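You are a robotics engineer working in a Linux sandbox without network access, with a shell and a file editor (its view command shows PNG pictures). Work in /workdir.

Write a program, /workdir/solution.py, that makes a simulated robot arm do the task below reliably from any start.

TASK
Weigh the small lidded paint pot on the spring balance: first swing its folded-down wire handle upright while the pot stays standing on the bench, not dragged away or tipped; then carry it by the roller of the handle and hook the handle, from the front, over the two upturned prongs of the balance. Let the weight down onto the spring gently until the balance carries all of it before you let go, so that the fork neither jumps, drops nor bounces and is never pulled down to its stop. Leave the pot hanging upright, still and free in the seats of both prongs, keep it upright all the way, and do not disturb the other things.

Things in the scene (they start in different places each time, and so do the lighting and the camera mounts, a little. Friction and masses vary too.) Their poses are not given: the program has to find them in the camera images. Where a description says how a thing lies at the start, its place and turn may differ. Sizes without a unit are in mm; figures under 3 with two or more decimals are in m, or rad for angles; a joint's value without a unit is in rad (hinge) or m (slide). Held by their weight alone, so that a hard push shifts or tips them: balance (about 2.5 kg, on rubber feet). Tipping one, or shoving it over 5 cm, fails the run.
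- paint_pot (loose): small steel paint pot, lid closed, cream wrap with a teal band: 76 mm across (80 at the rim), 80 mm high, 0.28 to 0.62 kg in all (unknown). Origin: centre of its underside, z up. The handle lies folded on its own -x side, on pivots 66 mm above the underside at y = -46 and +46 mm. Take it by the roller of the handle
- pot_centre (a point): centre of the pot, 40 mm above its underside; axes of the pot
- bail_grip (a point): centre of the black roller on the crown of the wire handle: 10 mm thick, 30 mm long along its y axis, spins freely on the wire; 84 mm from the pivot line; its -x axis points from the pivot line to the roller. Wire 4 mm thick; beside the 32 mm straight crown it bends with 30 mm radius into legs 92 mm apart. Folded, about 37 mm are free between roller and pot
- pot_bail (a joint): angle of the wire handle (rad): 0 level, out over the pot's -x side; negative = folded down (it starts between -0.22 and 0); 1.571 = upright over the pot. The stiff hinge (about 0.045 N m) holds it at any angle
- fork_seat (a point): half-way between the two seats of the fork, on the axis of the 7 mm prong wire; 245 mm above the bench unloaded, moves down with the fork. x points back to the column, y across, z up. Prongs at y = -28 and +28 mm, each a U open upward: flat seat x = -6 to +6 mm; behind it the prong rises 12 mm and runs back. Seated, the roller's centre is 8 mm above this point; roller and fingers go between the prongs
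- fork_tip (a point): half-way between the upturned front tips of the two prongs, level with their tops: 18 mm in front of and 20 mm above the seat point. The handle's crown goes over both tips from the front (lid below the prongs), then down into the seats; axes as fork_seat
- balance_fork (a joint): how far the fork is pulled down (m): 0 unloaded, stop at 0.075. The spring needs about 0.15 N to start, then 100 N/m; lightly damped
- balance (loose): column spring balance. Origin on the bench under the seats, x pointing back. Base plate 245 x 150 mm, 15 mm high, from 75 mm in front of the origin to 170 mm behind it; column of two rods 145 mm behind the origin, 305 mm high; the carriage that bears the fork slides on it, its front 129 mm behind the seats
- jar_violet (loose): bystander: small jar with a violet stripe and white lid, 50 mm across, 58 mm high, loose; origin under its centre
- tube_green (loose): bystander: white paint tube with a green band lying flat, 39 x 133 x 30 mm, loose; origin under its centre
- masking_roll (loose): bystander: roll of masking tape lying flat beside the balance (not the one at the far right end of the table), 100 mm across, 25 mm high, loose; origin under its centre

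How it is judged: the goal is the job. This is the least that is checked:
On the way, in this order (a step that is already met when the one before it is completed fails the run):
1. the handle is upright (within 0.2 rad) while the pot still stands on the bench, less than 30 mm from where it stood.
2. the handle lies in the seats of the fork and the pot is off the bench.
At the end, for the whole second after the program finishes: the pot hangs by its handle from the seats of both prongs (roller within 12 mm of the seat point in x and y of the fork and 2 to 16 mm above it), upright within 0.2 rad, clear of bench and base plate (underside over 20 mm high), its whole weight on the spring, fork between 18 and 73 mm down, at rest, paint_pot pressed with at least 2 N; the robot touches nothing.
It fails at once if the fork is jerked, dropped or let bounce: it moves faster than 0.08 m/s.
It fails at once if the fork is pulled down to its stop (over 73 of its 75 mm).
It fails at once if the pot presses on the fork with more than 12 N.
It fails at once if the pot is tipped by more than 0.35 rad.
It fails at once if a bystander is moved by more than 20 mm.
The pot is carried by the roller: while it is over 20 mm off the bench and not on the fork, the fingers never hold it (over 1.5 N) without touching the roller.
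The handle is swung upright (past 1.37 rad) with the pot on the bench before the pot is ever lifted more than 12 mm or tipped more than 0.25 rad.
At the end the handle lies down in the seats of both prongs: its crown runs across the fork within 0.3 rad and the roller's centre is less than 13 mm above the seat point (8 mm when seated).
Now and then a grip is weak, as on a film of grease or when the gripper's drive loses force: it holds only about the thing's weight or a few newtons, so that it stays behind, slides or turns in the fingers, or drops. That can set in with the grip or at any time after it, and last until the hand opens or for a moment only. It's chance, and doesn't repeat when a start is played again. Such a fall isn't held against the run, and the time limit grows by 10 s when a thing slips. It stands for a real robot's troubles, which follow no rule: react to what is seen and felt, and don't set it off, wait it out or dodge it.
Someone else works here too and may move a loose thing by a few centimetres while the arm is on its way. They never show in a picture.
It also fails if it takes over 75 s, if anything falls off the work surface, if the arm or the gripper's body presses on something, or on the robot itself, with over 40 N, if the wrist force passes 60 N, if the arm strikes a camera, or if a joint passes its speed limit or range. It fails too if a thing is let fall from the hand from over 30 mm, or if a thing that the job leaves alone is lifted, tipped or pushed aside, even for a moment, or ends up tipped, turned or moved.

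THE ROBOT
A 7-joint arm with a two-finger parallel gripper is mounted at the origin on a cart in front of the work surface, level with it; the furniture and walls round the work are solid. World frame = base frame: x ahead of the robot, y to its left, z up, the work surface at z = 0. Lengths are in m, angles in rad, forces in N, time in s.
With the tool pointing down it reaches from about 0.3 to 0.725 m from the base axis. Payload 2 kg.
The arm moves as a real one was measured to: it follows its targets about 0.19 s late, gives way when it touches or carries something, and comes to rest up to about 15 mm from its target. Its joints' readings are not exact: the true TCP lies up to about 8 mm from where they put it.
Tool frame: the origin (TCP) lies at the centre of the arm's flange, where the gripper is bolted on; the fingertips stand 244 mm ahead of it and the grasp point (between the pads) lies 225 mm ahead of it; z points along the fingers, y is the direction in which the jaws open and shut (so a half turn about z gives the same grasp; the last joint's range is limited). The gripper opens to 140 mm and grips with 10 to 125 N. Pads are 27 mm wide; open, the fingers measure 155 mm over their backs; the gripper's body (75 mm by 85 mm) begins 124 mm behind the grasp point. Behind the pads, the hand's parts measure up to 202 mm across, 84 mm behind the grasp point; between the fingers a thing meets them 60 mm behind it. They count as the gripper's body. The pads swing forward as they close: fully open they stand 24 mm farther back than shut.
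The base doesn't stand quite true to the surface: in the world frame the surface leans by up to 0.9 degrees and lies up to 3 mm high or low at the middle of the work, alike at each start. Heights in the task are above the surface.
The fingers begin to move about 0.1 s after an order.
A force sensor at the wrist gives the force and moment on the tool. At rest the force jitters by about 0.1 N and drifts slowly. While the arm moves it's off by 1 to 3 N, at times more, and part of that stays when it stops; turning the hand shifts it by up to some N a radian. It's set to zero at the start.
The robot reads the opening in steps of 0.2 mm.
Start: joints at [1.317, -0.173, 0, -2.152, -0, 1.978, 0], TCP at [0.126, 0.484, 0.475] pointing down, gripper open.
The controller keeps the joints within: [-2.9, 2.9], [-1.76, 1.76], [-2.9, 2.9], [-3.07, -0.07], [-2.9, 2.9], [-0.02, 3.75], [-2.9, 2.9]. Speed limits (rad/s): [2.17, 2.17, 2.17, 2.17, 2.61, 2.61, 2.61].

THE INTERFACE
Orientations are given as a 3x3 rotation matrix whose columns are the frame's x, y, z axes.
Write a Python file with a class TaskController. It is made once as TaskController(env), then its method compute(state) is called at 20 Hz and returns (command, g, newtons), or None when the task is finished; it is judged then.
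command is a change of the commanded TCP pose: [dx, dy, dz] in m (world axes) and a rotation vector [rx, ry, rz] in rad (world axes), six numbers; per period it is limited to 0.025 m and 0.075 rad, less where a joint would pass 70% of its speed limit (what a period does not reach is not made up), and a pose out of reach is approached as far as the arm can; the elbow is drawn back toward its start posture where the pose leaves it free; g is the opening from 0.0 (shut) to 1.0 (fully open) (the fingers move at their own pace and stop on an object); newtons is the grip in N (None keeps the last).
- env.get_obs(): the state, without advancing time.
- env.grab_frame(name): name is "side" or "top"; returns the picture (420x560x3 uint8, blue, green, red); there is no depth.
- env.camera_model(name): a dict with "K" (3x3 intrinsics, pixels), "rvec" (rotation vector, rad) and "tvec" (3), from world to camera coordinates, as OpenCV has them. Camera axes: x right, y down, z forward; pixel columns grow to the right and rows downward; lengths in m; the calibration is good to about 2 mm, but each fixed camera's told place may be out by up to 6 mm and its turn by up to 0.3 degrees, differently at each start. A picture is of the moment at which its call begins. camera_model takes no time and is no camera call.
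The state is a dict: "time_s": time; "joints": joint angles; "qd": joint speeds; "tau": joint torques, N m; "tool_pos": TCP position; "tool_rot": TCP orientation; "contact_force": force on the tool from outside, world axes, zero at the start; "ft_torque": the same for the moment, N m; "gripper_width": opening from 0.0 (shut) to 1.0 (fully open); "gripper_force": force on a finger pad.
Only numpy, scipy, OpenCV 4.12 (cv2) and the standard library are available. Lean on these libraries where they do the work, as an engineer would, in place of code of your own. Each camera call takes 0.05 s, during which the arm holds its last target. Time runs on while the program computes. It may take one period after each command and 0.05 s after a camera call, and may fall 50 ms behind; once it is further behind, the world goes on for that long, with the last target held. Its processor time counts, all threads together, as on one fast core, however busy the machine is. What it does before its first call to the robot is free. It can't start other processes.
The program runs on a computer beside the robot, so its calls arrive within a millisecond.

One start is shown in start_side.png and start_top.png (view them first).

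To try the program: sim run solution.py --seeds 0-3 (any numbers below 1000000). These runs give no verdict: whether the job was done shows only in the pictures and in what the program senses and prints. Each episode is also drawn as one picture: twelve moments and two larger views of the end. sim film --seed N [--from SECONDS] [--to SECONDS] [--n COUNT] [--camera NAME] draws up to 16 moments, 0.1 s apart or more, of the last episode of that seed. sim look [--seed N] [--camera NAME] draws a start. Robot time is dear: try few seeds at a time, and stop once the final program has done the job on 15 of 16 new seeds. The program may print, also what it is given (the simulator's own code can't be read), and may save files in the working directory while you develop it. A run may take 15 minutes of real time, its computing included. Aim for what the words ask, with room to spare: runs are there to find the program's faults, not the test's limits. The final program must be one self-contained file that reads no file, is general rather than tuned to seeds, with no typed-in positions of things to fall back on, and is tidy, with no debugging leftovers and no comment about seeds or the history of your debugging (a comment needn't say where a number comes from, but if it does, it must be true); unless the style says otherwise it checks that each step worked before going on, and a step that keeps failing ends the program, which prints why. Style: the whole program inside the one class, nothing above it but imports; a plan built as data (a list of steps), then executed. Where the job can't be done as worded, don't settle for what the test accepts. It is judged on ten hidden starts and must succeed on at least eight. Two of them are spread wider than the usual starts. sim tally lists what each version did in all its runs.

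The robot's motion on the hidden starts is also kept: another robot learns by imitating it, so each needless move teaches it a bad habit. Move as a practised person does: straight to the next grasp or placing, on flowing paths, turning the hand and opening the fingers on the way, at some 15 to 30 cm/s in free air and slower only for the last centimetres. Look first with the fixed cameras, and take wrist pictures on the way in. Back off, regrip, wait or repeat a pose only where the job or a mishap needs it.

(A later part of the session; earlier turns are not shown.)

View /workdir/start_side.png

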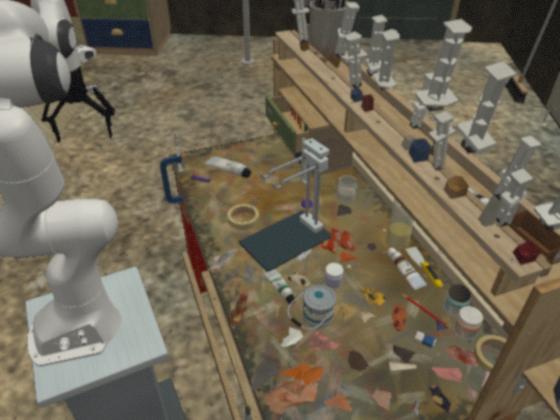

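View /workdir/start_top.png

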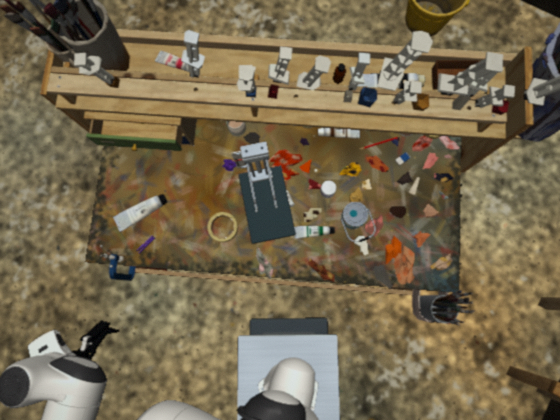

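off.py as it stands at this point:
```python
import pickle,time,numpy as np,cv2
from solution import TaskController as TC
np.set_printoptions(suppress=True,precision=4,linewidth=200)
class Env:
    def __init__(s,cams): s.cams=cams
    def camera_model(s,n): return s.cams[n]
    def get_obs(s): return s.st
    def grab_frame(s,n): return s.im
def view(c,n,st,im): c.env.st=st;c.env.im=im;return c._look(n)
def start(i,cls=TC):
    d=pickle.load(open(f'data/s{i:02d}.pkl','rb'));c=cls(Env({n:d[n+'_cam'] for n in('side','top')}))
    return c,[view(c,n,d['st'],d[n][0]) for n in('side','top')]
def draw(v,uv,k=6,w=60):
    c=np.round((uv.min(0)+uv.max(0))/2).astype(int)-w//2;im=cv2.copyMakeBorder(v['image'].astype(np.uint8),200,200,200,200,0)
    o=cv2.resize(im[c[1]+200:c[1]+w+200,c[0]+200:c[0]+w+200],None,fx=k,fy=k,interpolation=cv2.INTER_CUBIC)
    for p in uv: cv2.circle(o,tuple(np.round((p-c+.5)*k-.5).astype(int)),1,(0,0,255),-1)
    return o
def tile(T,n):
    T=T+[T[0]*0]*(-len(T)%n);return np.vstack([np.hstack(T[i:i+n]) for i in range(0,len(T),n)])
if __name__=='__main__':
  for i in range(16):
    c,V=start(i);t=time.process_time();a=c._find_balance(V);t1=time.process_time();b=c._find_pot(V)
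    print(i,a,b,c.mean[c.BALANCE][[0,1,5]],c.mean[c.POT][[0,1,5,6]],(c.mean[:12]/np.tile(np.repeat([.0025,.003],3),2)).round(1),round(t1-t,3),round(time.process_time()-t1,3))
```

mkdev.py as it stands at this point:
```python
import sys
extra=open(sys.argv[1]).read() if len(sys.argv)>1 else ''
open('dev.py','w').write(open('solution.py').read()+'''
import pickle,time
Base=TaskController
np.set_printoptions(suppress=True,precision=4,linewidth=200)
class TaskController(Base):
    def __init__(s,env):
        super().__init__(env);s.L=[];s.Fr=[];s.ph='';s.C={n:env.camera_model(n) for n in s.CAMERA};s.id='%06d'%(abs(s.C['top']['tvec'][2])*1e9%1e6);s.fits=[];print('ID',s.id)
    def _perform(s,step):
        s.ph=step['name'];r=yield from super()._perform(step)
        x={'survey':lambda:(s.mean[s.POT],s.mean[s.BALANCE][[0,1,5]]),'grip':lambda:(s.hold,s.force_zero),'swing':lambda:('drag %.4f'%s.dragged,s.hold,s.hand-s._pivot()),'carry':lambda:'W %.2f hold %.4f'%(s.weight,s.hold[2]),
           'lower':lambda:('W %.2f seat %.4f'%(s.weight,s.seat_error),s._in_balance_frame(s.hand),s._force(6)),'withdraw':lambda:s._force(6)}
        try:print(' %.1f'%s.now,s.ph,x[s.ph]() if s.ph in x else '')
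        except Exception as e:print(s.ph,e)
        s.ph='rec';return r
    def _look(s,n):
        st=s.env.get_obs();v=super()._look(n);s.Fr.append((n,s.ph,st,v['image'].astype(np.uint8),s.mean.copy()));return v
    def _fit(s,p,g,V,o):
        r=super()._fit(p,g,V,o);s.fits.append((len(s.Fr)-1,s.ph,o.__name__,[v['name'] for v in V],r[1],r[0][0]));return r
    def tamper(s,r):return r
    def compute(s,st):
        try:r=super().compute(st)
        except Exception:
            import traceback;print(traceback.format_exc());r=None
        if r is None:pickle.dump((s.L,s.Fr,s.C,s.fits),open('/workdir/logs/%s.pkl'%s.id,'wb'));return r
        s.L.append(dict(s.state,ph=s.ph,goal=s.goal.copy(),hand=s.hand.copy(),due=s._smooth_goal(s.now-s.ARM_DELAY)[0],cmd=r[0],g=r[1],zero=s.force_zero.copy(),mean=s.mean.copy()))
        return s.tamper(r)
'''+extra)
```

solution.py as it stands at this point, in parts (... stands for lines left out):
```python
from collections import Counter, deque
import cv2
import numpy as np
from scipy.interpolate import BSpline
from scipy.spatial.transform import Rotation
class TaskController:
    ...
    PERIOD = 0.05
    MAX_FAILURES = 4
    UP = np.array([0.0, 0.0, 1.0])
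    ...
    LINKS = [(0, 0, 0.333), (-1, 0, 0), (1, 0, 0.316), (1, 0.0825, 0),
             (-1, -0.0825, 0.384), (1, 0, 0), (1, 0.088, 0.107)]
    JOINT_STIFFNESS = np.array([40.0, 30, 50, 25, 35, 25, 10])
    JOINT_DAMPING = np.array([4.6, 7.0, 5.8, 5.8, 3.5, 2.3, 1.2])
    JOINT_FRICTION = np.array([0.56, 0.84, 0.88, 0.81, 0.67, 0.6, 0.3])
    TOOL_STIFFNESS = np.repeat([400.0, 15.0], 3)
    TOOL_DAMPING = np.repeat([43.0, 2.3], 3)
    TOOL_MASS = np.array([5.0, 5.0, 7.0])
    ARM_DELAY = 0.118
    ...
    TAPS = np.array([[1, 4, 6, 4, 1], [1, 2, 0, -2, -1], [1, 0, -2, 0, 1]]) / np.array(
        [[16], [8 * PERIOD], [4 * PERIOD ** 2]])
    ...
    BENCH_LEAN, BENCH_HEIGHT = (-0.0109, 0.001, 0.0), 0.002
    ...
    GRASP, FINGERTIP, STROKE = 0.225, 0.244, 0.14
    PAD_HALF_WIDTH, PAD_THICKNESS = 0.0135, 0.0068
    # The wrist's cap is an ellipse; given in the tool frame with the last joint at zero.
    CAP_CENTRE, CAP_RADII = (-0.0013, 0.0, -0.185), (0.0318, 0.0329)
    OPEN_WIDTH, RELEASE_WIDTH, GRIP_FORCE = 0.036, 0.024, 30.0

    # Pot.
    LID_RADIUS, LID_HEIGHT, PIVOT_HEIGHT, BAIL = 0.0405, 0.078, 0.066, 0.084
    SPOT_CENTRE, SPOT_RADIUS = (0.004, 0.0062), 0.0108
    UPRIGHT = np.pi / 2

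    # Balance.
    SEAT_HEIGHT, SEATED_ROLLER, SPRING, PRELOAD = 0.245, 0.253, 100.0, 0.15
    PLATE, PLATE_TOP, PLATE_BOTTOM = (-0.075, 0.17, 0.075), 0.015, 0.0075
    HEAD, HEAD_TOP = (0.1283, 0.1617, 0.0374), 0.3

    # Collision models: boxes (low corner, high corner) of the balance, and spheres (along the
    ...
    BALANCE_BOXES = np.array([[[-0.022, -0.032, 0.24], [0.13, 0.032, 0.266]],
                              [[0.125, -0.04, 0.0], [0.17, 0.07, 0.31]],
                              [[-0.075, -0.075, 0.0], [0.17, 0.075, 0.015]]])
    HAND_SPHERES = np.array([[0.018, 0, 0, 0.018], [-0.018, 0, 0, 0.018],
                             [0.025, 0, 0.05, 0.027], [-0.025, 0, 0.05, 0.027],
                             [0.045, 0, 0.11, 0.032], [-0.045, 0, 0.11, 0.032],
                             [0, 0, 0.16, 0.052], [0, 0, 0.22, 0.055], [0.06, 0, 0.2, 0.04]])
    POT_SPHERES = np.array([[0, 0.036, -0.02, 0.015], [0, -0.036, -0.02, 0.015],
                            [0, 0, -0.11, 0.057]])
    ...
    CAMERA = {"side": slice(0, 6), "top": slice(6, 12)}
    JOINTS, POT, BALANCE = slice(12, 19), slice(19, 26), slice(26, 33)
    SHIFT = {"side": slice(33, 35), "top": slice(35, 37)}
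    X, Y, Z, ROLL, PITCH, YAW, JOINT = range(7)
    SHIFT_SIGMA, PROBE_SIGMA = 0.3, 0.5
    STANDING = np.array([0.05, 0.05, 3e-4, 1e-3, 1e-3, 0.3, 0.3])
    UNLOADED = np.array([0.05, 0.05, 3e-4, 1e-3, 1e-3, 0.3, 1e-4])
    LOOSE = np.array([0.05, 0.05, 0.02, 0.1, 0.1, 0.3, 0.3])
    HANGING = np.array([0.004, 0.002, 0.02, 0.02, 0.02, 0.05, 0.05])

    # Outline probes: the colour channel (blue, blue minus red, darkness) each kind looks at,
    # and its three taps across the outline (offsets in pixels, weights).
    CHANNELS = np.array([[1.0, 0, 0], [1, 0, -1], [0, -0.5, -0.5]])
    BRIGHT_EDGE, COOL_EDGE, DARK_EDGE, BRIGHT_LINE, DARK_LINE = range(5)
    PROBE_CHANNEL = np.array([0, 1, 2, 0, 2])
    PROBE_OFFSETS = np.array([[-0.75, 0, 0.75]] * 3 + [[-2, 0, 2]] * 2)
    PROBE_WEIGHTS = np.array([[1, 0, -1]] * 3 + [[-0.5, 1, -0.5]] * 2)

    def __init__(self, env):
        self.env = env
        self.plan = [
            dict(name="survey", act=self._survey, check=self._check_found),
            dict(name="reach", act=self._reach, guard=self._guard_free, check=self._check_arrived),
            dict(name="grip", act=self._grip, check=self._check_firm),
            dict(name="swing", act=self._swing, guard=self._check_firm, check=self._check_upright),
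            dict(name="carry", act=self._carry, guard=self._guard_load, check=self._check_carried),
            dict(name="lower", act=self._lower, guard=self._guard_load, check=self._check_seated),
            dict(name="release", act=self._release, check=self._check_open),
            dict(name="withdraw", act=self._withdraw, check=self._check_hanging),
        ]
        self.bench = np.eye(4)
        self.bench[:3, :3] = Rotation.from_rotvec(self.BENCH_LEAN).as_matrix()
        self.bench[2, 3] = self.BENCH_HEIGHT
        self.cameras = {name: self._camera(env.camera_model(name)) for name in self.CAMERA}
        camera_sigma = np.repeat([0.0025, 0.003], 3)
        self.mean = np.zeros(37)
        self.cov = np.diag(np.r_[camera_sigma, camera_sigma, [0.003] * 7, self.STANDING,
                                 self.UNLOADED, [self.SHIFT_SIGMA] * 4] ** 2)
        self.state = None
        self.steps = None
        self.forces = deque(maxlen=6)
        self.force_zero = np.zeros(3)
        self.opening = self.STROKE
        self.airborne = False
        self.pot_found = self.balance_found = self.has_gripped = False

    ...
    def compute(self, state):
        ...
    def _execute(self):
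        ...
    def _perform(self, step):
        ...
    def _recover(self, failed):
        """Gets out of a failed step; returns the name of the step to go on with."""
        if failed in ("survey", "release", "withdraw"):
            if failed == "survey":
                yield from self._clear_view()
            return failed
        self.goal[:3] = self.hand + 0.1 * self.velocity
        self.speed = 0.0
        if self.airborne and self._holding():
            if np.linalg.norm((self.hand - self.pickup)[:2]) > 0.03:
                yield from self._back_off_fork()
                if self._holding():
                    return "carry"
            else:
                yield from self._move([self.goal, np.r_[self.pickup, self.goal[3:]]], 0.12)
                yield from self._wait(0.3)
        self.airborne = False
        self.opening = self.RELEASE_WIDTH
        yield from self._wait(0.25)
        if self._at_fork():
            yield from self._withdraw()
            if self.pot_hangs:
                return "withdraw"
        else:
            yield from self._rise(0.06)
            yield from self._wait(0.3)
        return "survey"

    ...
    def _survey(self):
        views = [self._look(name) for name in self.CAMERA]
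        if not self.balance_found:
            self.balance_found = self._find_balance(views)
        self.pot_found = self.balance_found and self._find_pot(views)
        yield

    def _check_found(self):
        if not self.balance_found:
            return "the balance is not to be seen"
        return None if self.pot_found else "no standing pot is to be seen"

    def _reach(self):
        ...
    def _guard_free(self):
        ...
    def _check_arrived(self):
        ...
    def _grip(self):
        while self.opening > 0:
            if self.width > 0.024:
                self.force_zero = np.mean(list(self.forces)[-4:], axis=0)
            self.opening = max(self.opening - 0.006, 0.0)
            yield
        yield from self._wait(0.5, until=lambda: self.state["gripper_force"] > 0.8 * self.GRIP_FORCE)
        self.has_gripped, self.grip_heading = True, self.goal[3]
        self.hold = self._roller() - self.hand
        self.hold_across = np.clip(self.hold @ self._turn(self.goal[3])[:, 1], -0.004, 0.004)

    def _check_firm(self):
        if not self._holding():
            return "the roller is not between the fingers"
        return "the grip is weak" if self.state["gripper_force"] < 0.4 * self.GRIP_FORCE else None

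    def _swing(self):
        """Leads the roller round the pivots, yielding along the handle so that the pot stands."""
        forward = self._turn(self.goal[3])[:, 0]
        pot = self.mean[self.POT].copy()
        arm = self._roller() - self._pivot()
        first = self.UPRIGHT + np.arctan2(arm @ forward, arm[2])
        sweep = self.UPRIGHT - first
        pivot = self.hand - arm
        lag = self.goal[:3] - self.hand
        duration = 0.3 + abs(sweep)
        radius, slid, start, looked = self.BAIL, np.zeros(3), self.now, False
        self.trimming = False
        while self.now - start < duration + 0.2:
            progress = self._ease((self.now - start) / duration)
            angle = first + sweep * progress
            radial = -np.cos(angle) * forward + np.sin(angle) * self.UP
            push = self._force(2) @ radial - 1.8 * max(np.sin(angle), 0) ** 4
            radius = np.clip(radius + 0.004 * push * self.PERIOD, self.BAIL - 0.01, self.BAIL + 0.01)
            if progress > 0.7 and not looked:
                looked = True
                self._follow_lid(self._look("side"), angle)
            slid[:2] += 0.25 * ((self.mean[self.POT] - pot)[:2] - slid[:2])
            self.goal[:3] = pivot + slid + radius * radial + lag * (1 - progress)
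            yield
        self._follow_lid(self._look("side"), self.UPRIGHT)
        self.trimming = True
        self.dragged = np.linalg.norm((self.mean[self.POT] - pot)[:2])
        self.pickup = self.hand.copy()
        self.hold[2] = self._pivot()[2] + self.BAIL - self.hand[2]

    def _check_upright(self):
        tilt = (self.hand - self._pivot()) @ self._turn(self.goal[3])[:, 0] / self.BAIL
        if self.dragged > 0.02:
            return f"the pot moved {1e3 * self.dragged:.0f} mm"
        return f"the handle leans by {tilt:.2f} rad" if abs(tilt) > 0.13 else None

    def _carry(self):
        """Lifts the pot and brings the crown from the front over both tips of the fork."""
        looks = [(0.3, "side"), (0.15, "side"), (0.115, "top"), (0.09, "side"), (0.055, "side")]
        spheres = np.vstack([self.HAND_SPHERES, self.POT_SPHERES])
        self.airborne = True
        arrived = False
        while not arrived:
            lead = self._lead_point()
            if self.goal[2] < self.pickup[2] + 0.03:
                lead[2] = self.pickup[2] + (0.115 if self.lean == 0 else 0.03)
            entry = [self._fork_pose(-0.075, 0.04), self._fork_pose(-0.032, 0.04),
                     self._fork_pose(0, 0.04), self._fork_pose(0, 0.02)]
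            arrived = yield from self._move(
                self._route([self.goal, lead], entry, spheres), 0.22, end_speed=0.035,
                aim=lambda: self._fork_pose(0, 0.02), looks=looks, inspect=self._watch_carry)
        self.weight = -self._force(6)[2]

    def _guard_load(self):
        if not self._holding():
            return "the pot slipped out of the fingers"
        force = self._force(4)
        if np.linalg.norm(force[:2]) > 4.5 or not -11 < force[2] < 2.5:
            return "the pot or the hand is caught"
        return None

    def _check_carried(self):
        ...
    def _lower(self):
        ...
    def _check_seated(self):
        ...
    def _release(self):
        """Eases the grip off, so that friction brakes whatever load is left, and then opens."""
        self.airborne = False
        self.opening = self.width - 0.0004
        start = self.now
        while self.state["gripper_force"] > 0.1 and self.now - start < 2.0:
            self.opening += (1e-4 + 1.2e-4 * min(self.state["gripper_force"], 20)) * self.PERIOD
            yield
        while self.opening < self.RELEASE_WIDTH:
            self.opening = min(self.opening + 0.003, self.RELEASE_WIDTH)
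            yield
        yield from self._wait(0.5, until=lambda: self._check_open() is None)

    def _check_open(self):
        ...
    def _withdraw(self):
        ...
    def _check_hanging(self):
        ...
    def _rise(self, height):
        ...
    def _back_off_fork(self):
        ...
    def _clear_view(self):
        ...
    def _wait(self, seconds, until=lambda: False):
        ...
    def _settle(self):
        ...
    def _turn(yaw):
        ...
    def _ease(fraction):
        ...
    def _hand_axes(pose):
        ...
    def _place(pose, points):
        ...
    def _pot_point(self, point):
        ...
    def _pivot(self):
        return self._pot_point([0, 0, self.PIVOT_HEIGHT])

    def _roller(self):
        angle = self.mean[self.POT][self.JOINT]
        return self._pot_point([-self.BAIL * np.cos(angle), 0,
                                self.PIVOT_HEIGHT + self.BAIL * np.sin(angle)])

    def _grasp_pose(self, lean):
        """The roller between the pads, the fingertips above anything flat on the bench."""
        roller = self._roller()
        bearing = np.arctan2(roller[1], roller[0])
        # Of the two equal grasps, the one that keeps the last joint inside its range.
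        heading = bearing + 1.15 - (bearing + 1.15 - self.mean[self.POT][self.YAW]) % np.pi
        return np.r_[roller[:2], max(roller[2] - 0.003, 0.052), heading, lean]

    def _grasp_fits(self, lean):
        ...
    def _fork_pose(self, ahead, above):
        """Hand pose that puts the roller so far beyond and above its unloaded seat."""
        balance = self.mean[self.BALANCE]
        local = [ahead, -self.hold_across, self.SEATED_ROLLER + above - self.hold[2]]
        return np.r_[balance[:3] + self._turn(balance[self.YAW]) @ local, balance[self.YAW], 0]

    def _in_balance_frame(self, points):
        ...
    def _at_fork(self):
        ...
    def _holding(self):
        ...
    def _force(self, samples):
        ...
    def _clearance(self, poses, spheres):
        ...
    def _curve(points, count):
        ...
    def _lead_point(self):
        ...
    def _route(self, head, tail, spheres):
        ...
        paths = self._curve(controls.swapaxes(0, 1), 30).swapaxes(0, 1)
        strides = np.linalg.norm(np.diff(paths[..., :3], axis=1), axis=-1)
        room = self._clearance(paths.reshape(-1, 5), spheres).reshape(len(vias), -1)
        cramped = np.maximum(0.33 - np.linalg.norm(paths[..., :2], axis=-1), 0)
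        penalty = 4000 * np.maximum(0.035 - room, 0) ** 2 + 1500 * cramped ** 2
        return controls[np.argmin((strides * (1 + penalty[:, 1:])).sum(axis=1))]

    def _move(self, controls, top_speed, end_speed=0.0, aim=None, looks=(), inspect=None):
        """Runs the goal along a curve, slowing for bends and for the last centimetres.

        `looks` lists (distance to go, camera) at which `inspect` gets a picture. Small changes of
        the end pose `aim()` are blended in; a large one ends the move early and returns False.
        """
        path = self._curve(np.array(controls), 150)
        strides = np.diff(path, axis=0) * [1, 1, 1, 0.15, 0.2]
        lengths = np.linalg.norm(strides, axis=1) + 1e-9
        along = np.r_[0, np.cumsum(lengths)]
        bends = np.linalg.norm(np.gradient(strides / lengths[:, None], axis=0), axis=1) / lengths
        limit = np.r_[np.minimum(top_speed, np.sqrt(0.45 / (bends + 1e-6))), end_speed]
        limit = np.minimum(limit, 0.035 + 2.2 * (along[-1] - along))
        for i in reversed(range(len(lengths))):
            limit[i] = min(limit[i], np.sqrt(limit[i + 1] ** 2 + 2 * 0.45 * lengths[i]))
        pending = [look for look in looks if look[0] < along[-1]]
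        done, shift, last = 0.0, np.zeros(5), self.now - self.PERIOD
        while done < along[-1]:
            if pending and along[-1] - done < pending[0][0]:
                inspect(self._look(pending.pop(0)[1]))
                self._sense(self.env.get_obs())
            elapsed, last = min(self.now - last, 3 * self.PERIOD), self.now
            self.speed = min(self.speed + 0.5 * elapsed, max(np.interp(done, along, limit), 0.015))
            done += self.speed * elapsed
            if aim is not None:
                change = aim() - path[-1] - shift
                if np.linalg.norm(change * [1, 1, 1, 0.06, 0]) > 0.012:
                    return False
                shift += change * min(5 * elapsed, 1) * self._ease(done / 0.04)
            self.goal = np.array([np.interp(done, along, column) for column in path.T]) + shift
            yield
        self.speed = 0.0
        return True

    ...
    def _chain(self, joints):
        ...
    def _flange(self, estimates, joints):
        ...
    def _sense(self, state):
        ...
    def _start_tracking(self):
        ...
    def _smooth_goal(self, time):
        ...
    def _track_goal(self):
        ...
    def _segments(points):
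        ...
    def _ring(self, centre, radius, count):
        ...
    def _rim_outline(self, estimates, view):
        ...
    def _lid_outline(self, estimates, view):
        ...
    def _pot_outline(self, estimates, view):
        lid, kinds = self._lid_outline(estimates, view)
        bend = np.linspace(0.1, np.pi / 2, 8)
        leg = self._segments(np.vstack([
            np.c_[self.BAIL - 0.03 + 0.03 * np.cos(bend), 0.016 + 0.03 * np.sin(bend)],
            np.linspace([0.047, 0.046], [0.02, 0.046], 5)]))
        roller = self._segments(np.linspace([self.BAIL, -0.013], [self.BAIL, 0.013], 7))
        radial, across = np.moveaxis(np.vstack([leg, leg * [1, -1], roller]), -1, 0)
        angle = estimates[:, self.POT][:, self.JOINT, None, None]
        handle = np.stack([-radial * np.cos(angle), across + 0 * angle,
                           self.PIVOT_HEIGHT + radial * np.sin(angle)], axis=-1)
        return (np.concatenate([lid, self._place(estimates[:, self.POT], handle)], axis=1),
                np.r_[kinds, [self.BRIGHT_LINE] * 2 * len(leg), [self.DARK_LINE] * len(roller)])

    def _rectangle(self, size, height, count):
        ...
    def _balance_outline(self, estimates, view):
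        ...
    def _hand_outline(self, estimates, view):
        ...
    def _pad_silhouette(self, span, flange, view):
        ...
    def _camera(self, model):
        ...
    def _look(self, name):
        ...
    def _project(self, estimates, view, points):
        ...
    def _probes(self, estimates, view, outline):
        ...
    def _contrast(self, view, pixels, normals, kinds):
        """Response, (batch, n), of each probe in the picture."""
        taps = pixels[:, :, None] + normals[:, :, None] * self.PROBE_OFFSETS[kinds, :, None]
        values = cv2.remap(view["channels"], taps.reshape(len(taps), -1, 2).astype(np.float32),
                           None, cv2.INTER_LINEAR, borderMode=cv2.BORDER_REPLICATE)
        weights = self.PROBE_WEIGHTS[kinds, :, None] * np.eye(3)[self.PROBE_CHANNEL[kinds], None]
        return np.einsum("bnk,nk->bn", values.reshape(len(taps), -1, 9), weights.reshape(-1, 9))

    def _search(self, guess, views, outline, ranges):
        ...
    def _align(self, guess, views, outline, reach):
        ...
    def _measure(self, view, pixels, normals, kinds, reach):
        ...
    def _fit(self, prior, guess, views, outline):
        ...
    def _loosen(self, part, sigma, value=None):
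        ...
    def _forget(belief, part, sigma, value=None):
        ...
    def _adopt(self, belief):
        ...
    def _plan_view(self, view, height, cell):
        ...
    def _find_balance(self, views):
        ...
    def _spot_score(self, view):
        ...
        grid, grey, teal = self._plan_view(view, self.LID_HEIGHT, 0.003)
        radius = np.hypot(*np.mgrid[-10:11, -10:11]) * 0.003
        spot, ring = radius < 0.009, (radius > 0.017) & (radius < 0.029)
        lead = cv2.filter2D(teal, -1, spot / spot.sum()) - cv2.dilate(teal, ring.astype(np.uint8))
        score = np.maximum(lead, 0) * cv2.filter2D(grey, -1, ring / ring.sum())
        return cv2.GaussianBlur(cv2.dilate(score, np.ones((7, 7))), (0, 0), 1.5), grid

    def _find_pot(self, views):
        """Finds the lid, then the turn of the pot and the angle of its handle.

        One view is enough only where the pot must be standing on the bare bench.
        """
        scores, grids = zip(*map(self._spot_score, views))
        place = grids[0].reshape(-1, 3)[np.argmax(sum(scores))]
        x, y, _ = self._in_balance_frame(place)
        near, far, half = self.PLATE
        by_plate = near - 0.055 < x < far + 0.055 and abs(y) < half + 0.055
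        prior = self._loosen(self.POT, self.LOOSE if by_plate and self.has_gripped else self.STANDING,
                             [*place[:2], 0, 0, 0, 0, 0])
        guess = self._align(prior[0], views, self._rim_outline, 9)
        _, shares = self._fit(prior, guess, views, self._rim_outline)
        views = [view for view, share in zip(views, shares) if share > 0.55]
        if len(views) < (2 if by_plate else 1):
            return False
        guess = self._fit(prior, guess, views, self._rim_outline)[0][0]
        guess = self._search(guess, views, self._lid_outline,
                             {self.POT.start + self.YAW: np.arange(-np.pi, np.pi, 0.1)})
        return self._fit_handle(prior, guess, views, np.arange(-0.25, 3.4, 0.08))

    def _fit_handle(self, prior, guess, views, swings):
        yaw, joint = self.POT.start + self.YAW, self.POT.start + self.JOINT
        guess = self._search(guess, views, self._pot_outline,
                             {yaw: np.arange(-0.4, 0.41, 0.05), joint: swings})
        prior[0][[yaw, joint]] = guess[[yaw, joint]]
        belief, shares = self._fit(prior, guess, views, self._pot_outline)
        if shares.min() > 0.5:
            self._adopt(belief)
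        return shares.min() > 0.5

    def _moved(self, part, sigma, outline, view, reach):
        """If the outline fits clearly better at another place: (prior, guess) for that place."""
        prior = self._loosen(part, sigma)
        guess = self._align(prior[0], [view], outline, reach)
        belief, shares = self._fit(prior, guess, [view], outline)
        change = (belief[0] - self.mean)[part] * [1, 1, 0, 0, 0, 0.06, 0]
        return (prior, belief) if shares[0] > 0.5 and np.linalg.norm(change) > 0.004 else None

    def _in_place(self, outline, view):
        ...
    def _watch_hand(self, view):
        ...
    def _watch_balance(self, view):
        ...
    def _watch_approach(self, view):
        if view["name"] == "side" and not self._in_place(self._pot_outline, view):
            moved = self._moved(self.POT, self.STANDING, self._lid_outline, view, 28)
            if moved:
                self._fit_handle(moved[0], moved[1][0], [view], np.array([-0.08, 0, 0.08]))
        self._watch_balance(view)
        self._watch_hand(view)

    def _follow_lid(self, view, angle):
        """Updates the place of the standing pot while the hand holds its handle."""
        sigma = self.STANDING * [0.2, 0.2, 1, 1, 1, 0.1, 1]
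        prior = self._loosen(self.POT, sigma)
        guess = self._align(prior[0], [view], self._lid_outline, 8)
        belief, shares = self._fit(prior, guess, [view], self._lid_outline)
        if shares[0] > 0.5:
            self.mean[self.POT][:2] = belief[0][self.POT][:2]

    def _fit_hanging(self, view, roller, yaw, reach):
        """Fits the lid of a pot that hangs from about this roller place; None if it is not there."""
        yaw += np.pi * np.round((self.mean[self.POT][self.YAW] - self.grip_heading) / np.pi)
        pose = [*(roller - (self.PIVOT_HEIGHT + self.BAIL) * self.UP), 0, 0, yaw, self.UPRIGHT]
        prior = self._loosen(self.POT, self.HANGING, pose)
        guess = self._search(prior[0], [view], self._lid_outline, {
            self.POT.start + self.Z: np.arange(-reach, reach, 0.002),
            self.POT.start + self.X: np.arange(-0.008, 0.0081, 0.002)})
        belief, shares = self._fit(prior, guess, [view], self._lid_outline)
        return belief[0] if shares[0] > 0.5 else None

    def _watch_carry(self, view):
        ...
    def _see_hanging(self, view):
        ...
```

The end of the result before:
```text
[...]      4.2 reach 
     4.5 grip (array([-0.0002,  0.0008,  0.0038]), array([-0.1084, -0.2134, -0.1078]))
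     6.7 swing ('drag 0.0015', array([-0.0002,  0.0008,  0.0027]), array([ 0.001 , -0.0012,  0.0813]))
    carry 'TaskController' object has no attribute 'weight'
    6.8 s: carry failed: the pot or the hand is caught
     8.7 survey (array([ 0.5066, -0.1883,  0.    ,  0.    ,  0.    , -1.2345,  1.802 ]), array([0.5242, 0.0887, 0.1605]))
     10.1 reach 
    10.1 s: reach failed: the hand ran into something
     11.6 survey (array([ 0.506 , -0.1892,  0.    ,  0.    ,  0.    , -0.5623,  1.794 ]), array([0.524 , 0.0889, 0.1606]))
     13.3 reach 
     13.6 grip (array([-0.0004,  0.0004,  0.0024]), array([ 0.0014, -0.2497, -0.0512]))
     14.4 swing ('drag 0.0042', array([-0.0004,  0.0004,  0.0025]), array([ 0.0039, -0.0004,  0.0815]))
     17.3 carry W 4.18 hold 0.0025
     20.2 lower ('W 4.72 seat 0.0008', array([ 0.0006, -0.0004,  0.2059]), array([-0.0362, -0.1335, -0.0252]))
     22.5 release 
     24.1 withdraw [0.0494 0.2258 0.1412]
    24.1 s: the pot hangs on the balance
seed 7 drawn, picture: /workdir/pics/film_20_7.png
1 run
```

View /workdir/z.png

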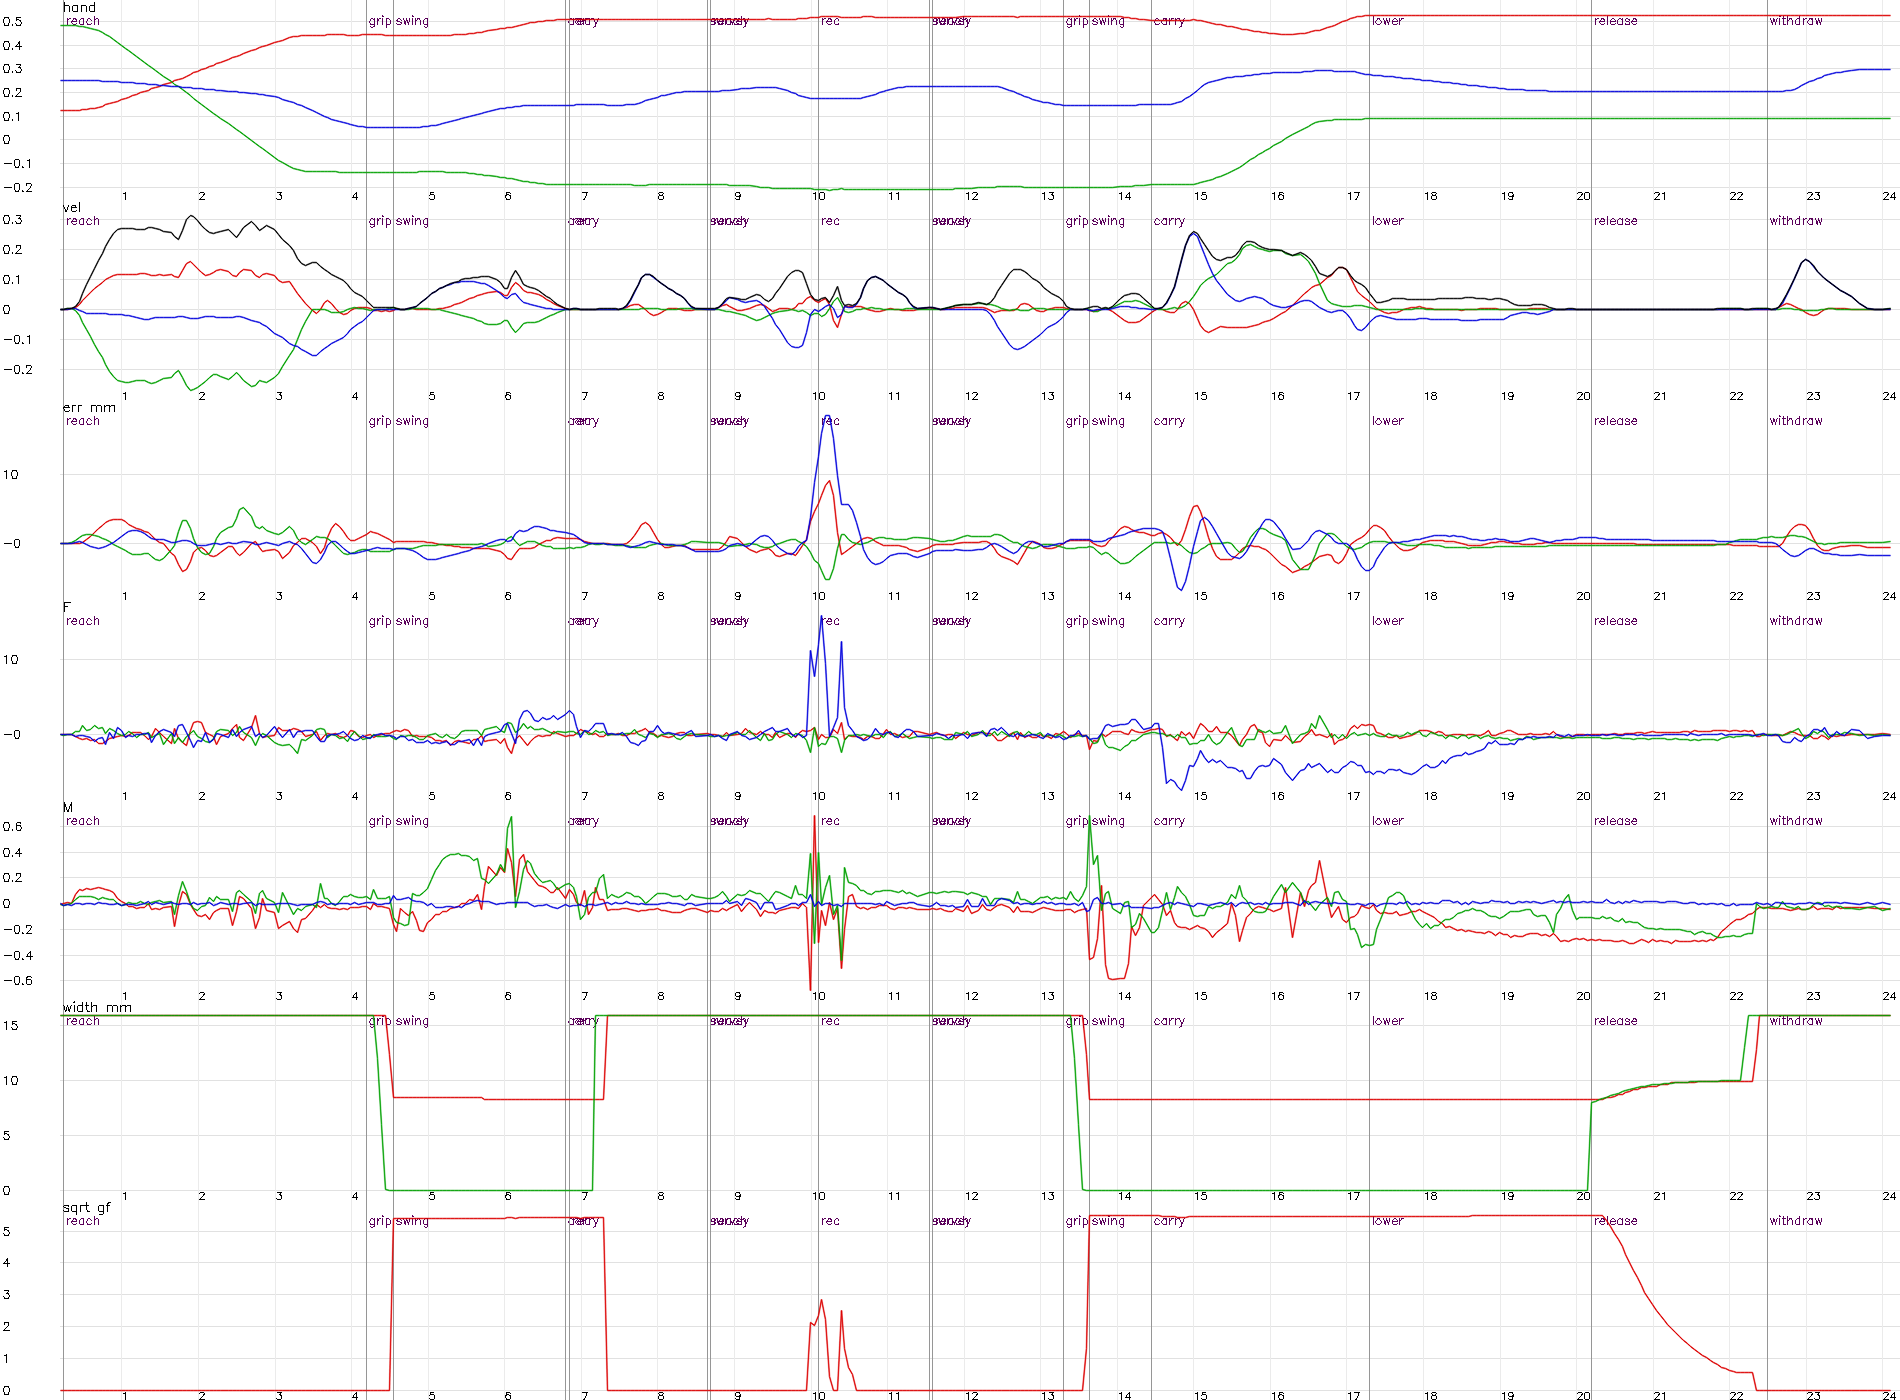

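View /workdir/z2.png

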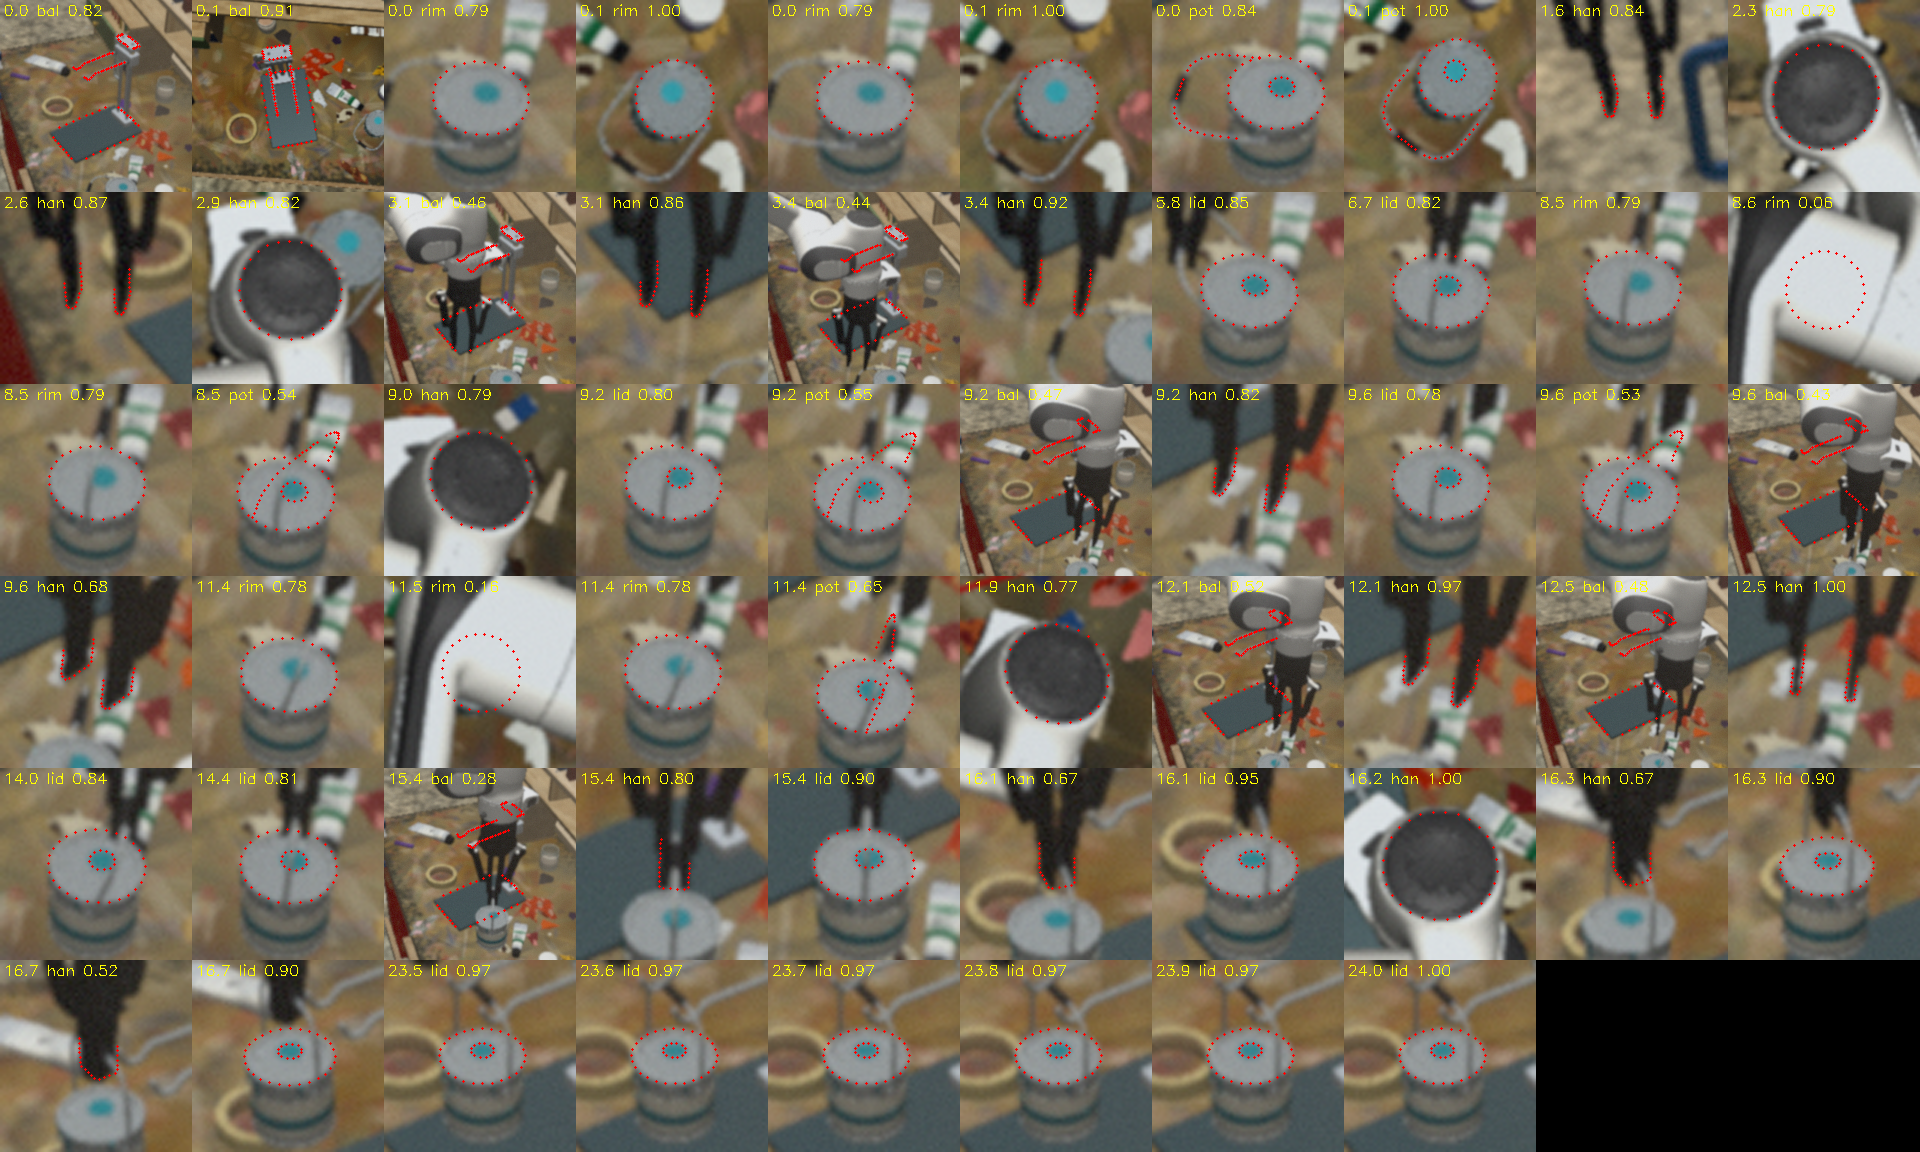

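```bash
cd /workdir; cat > ed.py <<'E'
class Ed:
    def __init__(s): s.s=open('solution.py').read()
    def r(s,a,b):
        assert s.s.count(a)==1,(s.s.count(a),a); s.s=s.s.replace(a,b)
    def between(s,a,z,b):
        i=s.s.index(a); j=s.s.index(z,i); s.s=s.s[:i]+b+s.s[j:]
    def save(s): open('solution.py','w').write(s.s)
E
python3 - <<'E'
from ed import Ed
e=Ed()
e.between("    def _swing(self):","    def _carry(self):",'''    def _swing(self):
        """Raises the handle, and a little more if the pot is seen to have slid meanwhile."""
        stood = self._pivot()
        self.trimming = False
        yield from self._lead_roller()
        self._follow_lid(self._look("side"))
        if abs(self._handle_lean()) > 0.06:
            yield from self._lead_roller()
            self._follow_lid(self._look("side"))
        self.trimming = True
        self.dragged = np.linalg.norm(self._pivot() - stood)
        self.pickup = self.hand.copy()

    def _lead_roller(self):
        """Leads the roller round the pivots, yielding along the handle so that the pot stands."""
        forward = self._turn(self.goal[3])[:, 0]
        first, radius = self._handle_lean(), self.BAIL
        centre = self.hand - radius * (np.sin(first) * forward + np.cos(first) * self.UP)
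        lag = self.goal[:3] - self.hand
        start, duration = self.now, 0.3 + abs(first)
        while self.now - start < duration + 0.2:
            left = 1 - self._ease((self.now - start) / duration)
            radial = np.sin(first * left) * forward + np.cos(first * left) * self.UP
            push = self._force(2) @ radial - 1.5 * radial[2] ** 4
            radius = np.clip(radius + 0.004 * push * self.PERIOD, self.BAIL - 0.012, self.BAIL + 0.012)
            self.goal[:3] = centre + radius * radial + lag * left
            yield
        self.hold_up = self._pivot()[2] + self.BAIL - self.hand[2]

    def _check_upright(self):
        if self.dragged > 0.02:
            return f"the pot moved {1e3 * self.dragged:.0f} mm"
        lean = self._handle_lean()
        return f"the handle leans by {lean:.2f} rad" if abs(lean) > 0.13 else None

''')
e.between("        self.has_gripped, self.grip_heading","    def _check_firm",'''        offset = (self._roller() - self.hand) @ self._turn(self.goal[3])
        self.hold_across, self.hold_up = np.clip(offset[1], -0.004, 0.004), offset[2]
        self.hold_yaw = self.mean[self.POT][self.YAW] - self.goal[3]

''')
e.r('''    def _grasp_pose(self, lean):''','''    def _handle_lean(self):
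        """Angle of the gripped handle from upright, positive away from the robot."""
        arm = self.hand + self.hold_up * self.UP - self._pivot()
        return np.arctan2(arm @ self._turn(self.goal[3])[:, 0], arm[2])

    def _grasp_pose(self, lean):''')
e.s=e.s.replace("self.hold[2]","self.hold_up")
e.r("        yaw += np.pi * np.round((self.mean[self.POT][self.YAW] - self.grip_heading) / np.pi)\n","        yaw += self.hold_yaw\n")
e.r("def _follow_lid(self, view, angle):","def _follow_lid(self, view):")
e.r("not -11 < force[2] < 2.5","not -11 < force[2] < 4.5")
e.between("        self.opening = self.width - 0.0004","        while self.opening < self.RELEASE_WIDTH:",'''        slack = self.ROLLER + 0.0002
        self.opening = self.width
        while self.opening < self.ROLLER + 0.00003:
            self.opening += 0.12 * (slack - self.opening)
            yield
''')
e.r("    UPRIGHT = np.pi / 2\n","    ROLLER, UPRIGHT = 0.01, np.pi / 2\n")
e.r("self.pot_found = self.balance_found = self.has_gripped = False","self.pot_found = self.balance_found = self.touched = False")
e.r("        self.goal[:3] = self.hand + 0.1 * self.velocity\n        self.speed = 0.0\n","        self.goal[:3] = self.hand + 0.1 * self.velocity * self.airborne\n        self.speed, self.trimming, self.touched = 0.0, True, True\n")
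e.between("    def _find_pot(self, views):","    def _moved(",'''    def _find_pot(self, views):
        """Finds the lid in both views, then the turn of the pot and the angle of its handle."""
        scores, grids = zip(*map(self._spot_score, views))
        place = grids[0].reshape(-1, 3)[np.argmax(sum(scores))]
        x, y, _ = self._in_balance_frame(place)
        near, far, half = self.PLATE
        on_plate = self.touched and near - 0.055 < x < far + 0.055 and abs(y) < half + 0.055
        prior = self._loosen(self.POT, self.LOOSE if on_plate else self.STANDING,
                             [*place[:2], 0, 0, 0, 0, 0])
        guess = self._align(prior[0], views, self._rim_outline, 9)
        belief, shares = self._fit(prior, guess, views, self._rim_outline)
        swings = self.ANY_SWING if self.touched else np.arange(-0.25, 0.1, 0.08)
        return shares.min() > 0.45 and self._fit_handle(prior, belief[0], views, np.pi, swings)

    def _find_handle(self, view):
        """For a pot that stands where it stood, one view tells the angle of the handle."""
        stood = self.mean[self.POT].copy()
        prior = self._loosen(self.POT, self.STANDING * [0.2, 0.2, 1, 1, 1, 0.1, 1])
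        guess = self._align(prior[0], [view], self._rim_outline, 4)
        belief, shares = self._fit(prior, guess, [view], self._rim_outline)
        if shares[0] < 0.6 or np.linalg.norm((belief[0][self.POT] - stood)[:2]) > 0.01:
            return False
        return self._fit_handle(prior, belief[0], [view], 0.0, self.ANY_SWING - stood[self.JOINT])

    def _fit_handle(self, prior, guess, views, turn, swings):
        """Tries turns of the pot up to `turn` and these swings of the handle, and fits the best."""
        yaw, joint = self.POT.start + self.YAW, self.POT.start + self.JOINT
        guess = self._search(guess, views, self._pot_outline,
                             {yaw: np.arange(-turn, turn + 0.01, 0.07), joint: swings})
        prior[0][[yaw, joint]] = guess[[yaw, joint]]
        belief, shares = self._fit(prior, guess, views, self._pot_outline)
        if shares.min() > 0.5:
            self._adopt(belief)
        return shares.min() > 0.5

''')
e.r("[view], np.array([-0.08, 0, 0.08]))","[view], 0.56, [0.0])")
e.r("    HANGING =","    ANY_SWING = np.arange(-0.25, 3.4, 0.07)\n    HANGING =")
e.between("        views = [self._look(name) for name in self.CAMERA]","    def _check_found",'''        side = self._look("side")
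        self.pot_found = self.pot_found and self._find_handle(side)
        if not self.pot_found:
            views = [side, self._look("top")]
            self.balance_found = self.balance_found or self._find_balance(views)
            self.pot_found = self.balance_found and self._find_pot(views)
        yield

''')
e.r("np.linspace([self.BAIL, -0.013], [self.BAIL, 0.013], 7)","np.linspace([self.BAIL, -0.014], [self.BAIL, 0.014], 15)")
e.r("[self.BRIGHT_LINE] * 2 * len(leg)","[self.ANY_LINE] * 2 * len(leg)")
e.r("BRIGHT_LINE, DARK_LINE = range(5)","BRIGHT_LINE, DARK_LINE, ANY_LINE = range(6)")
e.r("[0, 1, 2, 0, 2]","[0, 1, 2, 0, 2, 0]");e.r("[[-2, 0, 2]] * 2","[[-2, 0, 2]] * 3");e.r("[[-0.5, 1, -0.5]] * 2","[[-0.5, 1, -0.5]] * 3")
e.r('''        return np.einsum("bnk,nk->bn", values.reshape(len(taps), -1, 9), weights.reshape(-1, 9))
''','''        response = np.einsum("bnk,nk->bn", values.reshape(len(taps), -1, 9), weights.reshape(-1, 9))
        return np.where(kinds == self.ANY_LINE, np.maximum(response, -0.5 * response), response)
''')
e.r("def _move(self, controls, top_speed, end_speed=0.0, aim=None, looks=(), inspect=None):","def _move(self, controls, top_speed, end_speed=0.0, aim=None, looks=(), inspect=None):")
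e.r('''        limit = np.r_[np.minimum(top_speed, np.sqrt(0.45 / (bends + 1e-6))), end_speed]
        limit = np.minimum(limit, 0.035 + 2.2 * (along[-1] - along))
''','''        acceleration, closing = (0.32, 1.3) if self.airborne else (0.5, 2.2)
        limit = np.r_[np.minimum(top_speed, np.sqrt(acceleration / (bends + 1e-6))), end_speed]
        limit = np.minimum(limit, 0.035 + closing * (along[-1] - along))
''')
e.r("2 * 0.45 * lengths[i]","2 * acceleration * lengths[i]")
e.r("            self.speed = min(self.speed + 0.5 * elapsed, max(np.interp(done, along, limit), 0.015))\n","            allowed = max(np.interp(done, along, limit), 0.015)\n            self.speed = min(self.speed + acceleration * elapsed, allowed)\n")
e.save()
s=open('mkdev.py').read().replace("(s.hold,s.force_zero)","(np.r_[s.hold_across,s.hold_up],s.force_zero)").replace("s.dragged,s.hold,s.hand-s._pivot()","s.dragged,'up %.4f lean %.3f'%(s.hold_up,s._handle_lean())").replace("s.hold[2]","s.hold_up");open('mkdev.py','w').write(s)
E
OMP_NUM_THREADS=1 python3 off.py | cut -c1-75; python3 - <<'E'
from off import *
L,Fr,C,fits=pickle.load(open('logs/r7.pkl','rb'));T=[]
for f in Fr:
    if f[1]=='survey' and f[0]=='side' and f[2]['time_s']>1:
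        c=TC(Env(C));V=[view(c,g[0],g[2],g[3]) for g in Fr[:2]];c._find_balance(V);c._find_pot(V);v=view(c,'side',f[2],f[3]);print(c._find_handle(v),c.mean[c.POT])
        T.append(draw(v,c._probes(c.mean[None],v,c._pot_outline)[0][0],8,70))
cv2.imwrite('z.png',tile(T,2))
E
```

View /workdir/z.png

```text
0 True True [ 0.4688 -0.0579  0.1084] [ 0.5971  0.0989 -0.2484 -0.0087] [-0
1 True True [ 0.4925  0.1336 -0.0468] [ 0.5301 -0.2787  0.3642 -0.2219] [-0
2 True True [ 0.5128 -0.0516 -0.2245] [ 0.4815  0.2269 -0.1151 -0.066 ] [ 0
3 True True [ 0.4886  0.0286 -0.1715] [ 0.582  -0.3013  0.051  -0.1932] [-0
4 True True [ 0.5498 -0.1951 -0.1639] [ 0.5987  0.186  -0.1171 -0.0861] [-0
5 True True [ 0.567   0.1965 -0.2329] [ 0.5509 -0.307  -0.3896  0.0052] [ 0
6 True True [ 0.549  -0.2102 -0.0823] [ 0.5918  0.1417 -0.485  -0.1868] [ 0
7 True True [0.5198 0.09   0.1612] [ 0.5027 -0.1862 -0.6788 -0.1175] [ 0.6 
8 True True [ 0.5621 -0.1431 -0.0651] [ 0.5378  0.1563 -0.0582 -0.1027] [-0
9 True True [ 0.5404 -0.189   0.15  ] [ 0.5675  0.2291 -0.477  -0.0454] [-0
10 True True [ 0.4626 -0.2732  0.1721] [ 0.5816  0.0853 -0.6659  0.0058] [ 
11 True True [ 0.4831 -0.1148 -0.1826] [ 0.5794  0.2543 -0.6161 -0.0655] [ 
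12 True True [ 0.473   0.1481 -0.1973] [ 0.4573 -0.2933 -0.3616 -0.039 ] [ 
13 True True [ 0.5743  0.2033 -0.2509] [ 0.5143 -0.1153 -0.4951  0.001 ] [-
14 True True [0.5144 0.1845 0.1104] [ 0.6213 -0.072   0.4398 -0.0982] [-0.6
15 True True [ 0.4931 -0.1729 -0.0762] [ 0.486   0.1741 -0.661   0.0089] [-
True [ 0.5022 -0.187  -0.      0.0001  0.     -0.6764  1.59  ]
True [ 0.5021 -0.1873 -0.      0.0001  0.     -0.6749  1.7786]
```

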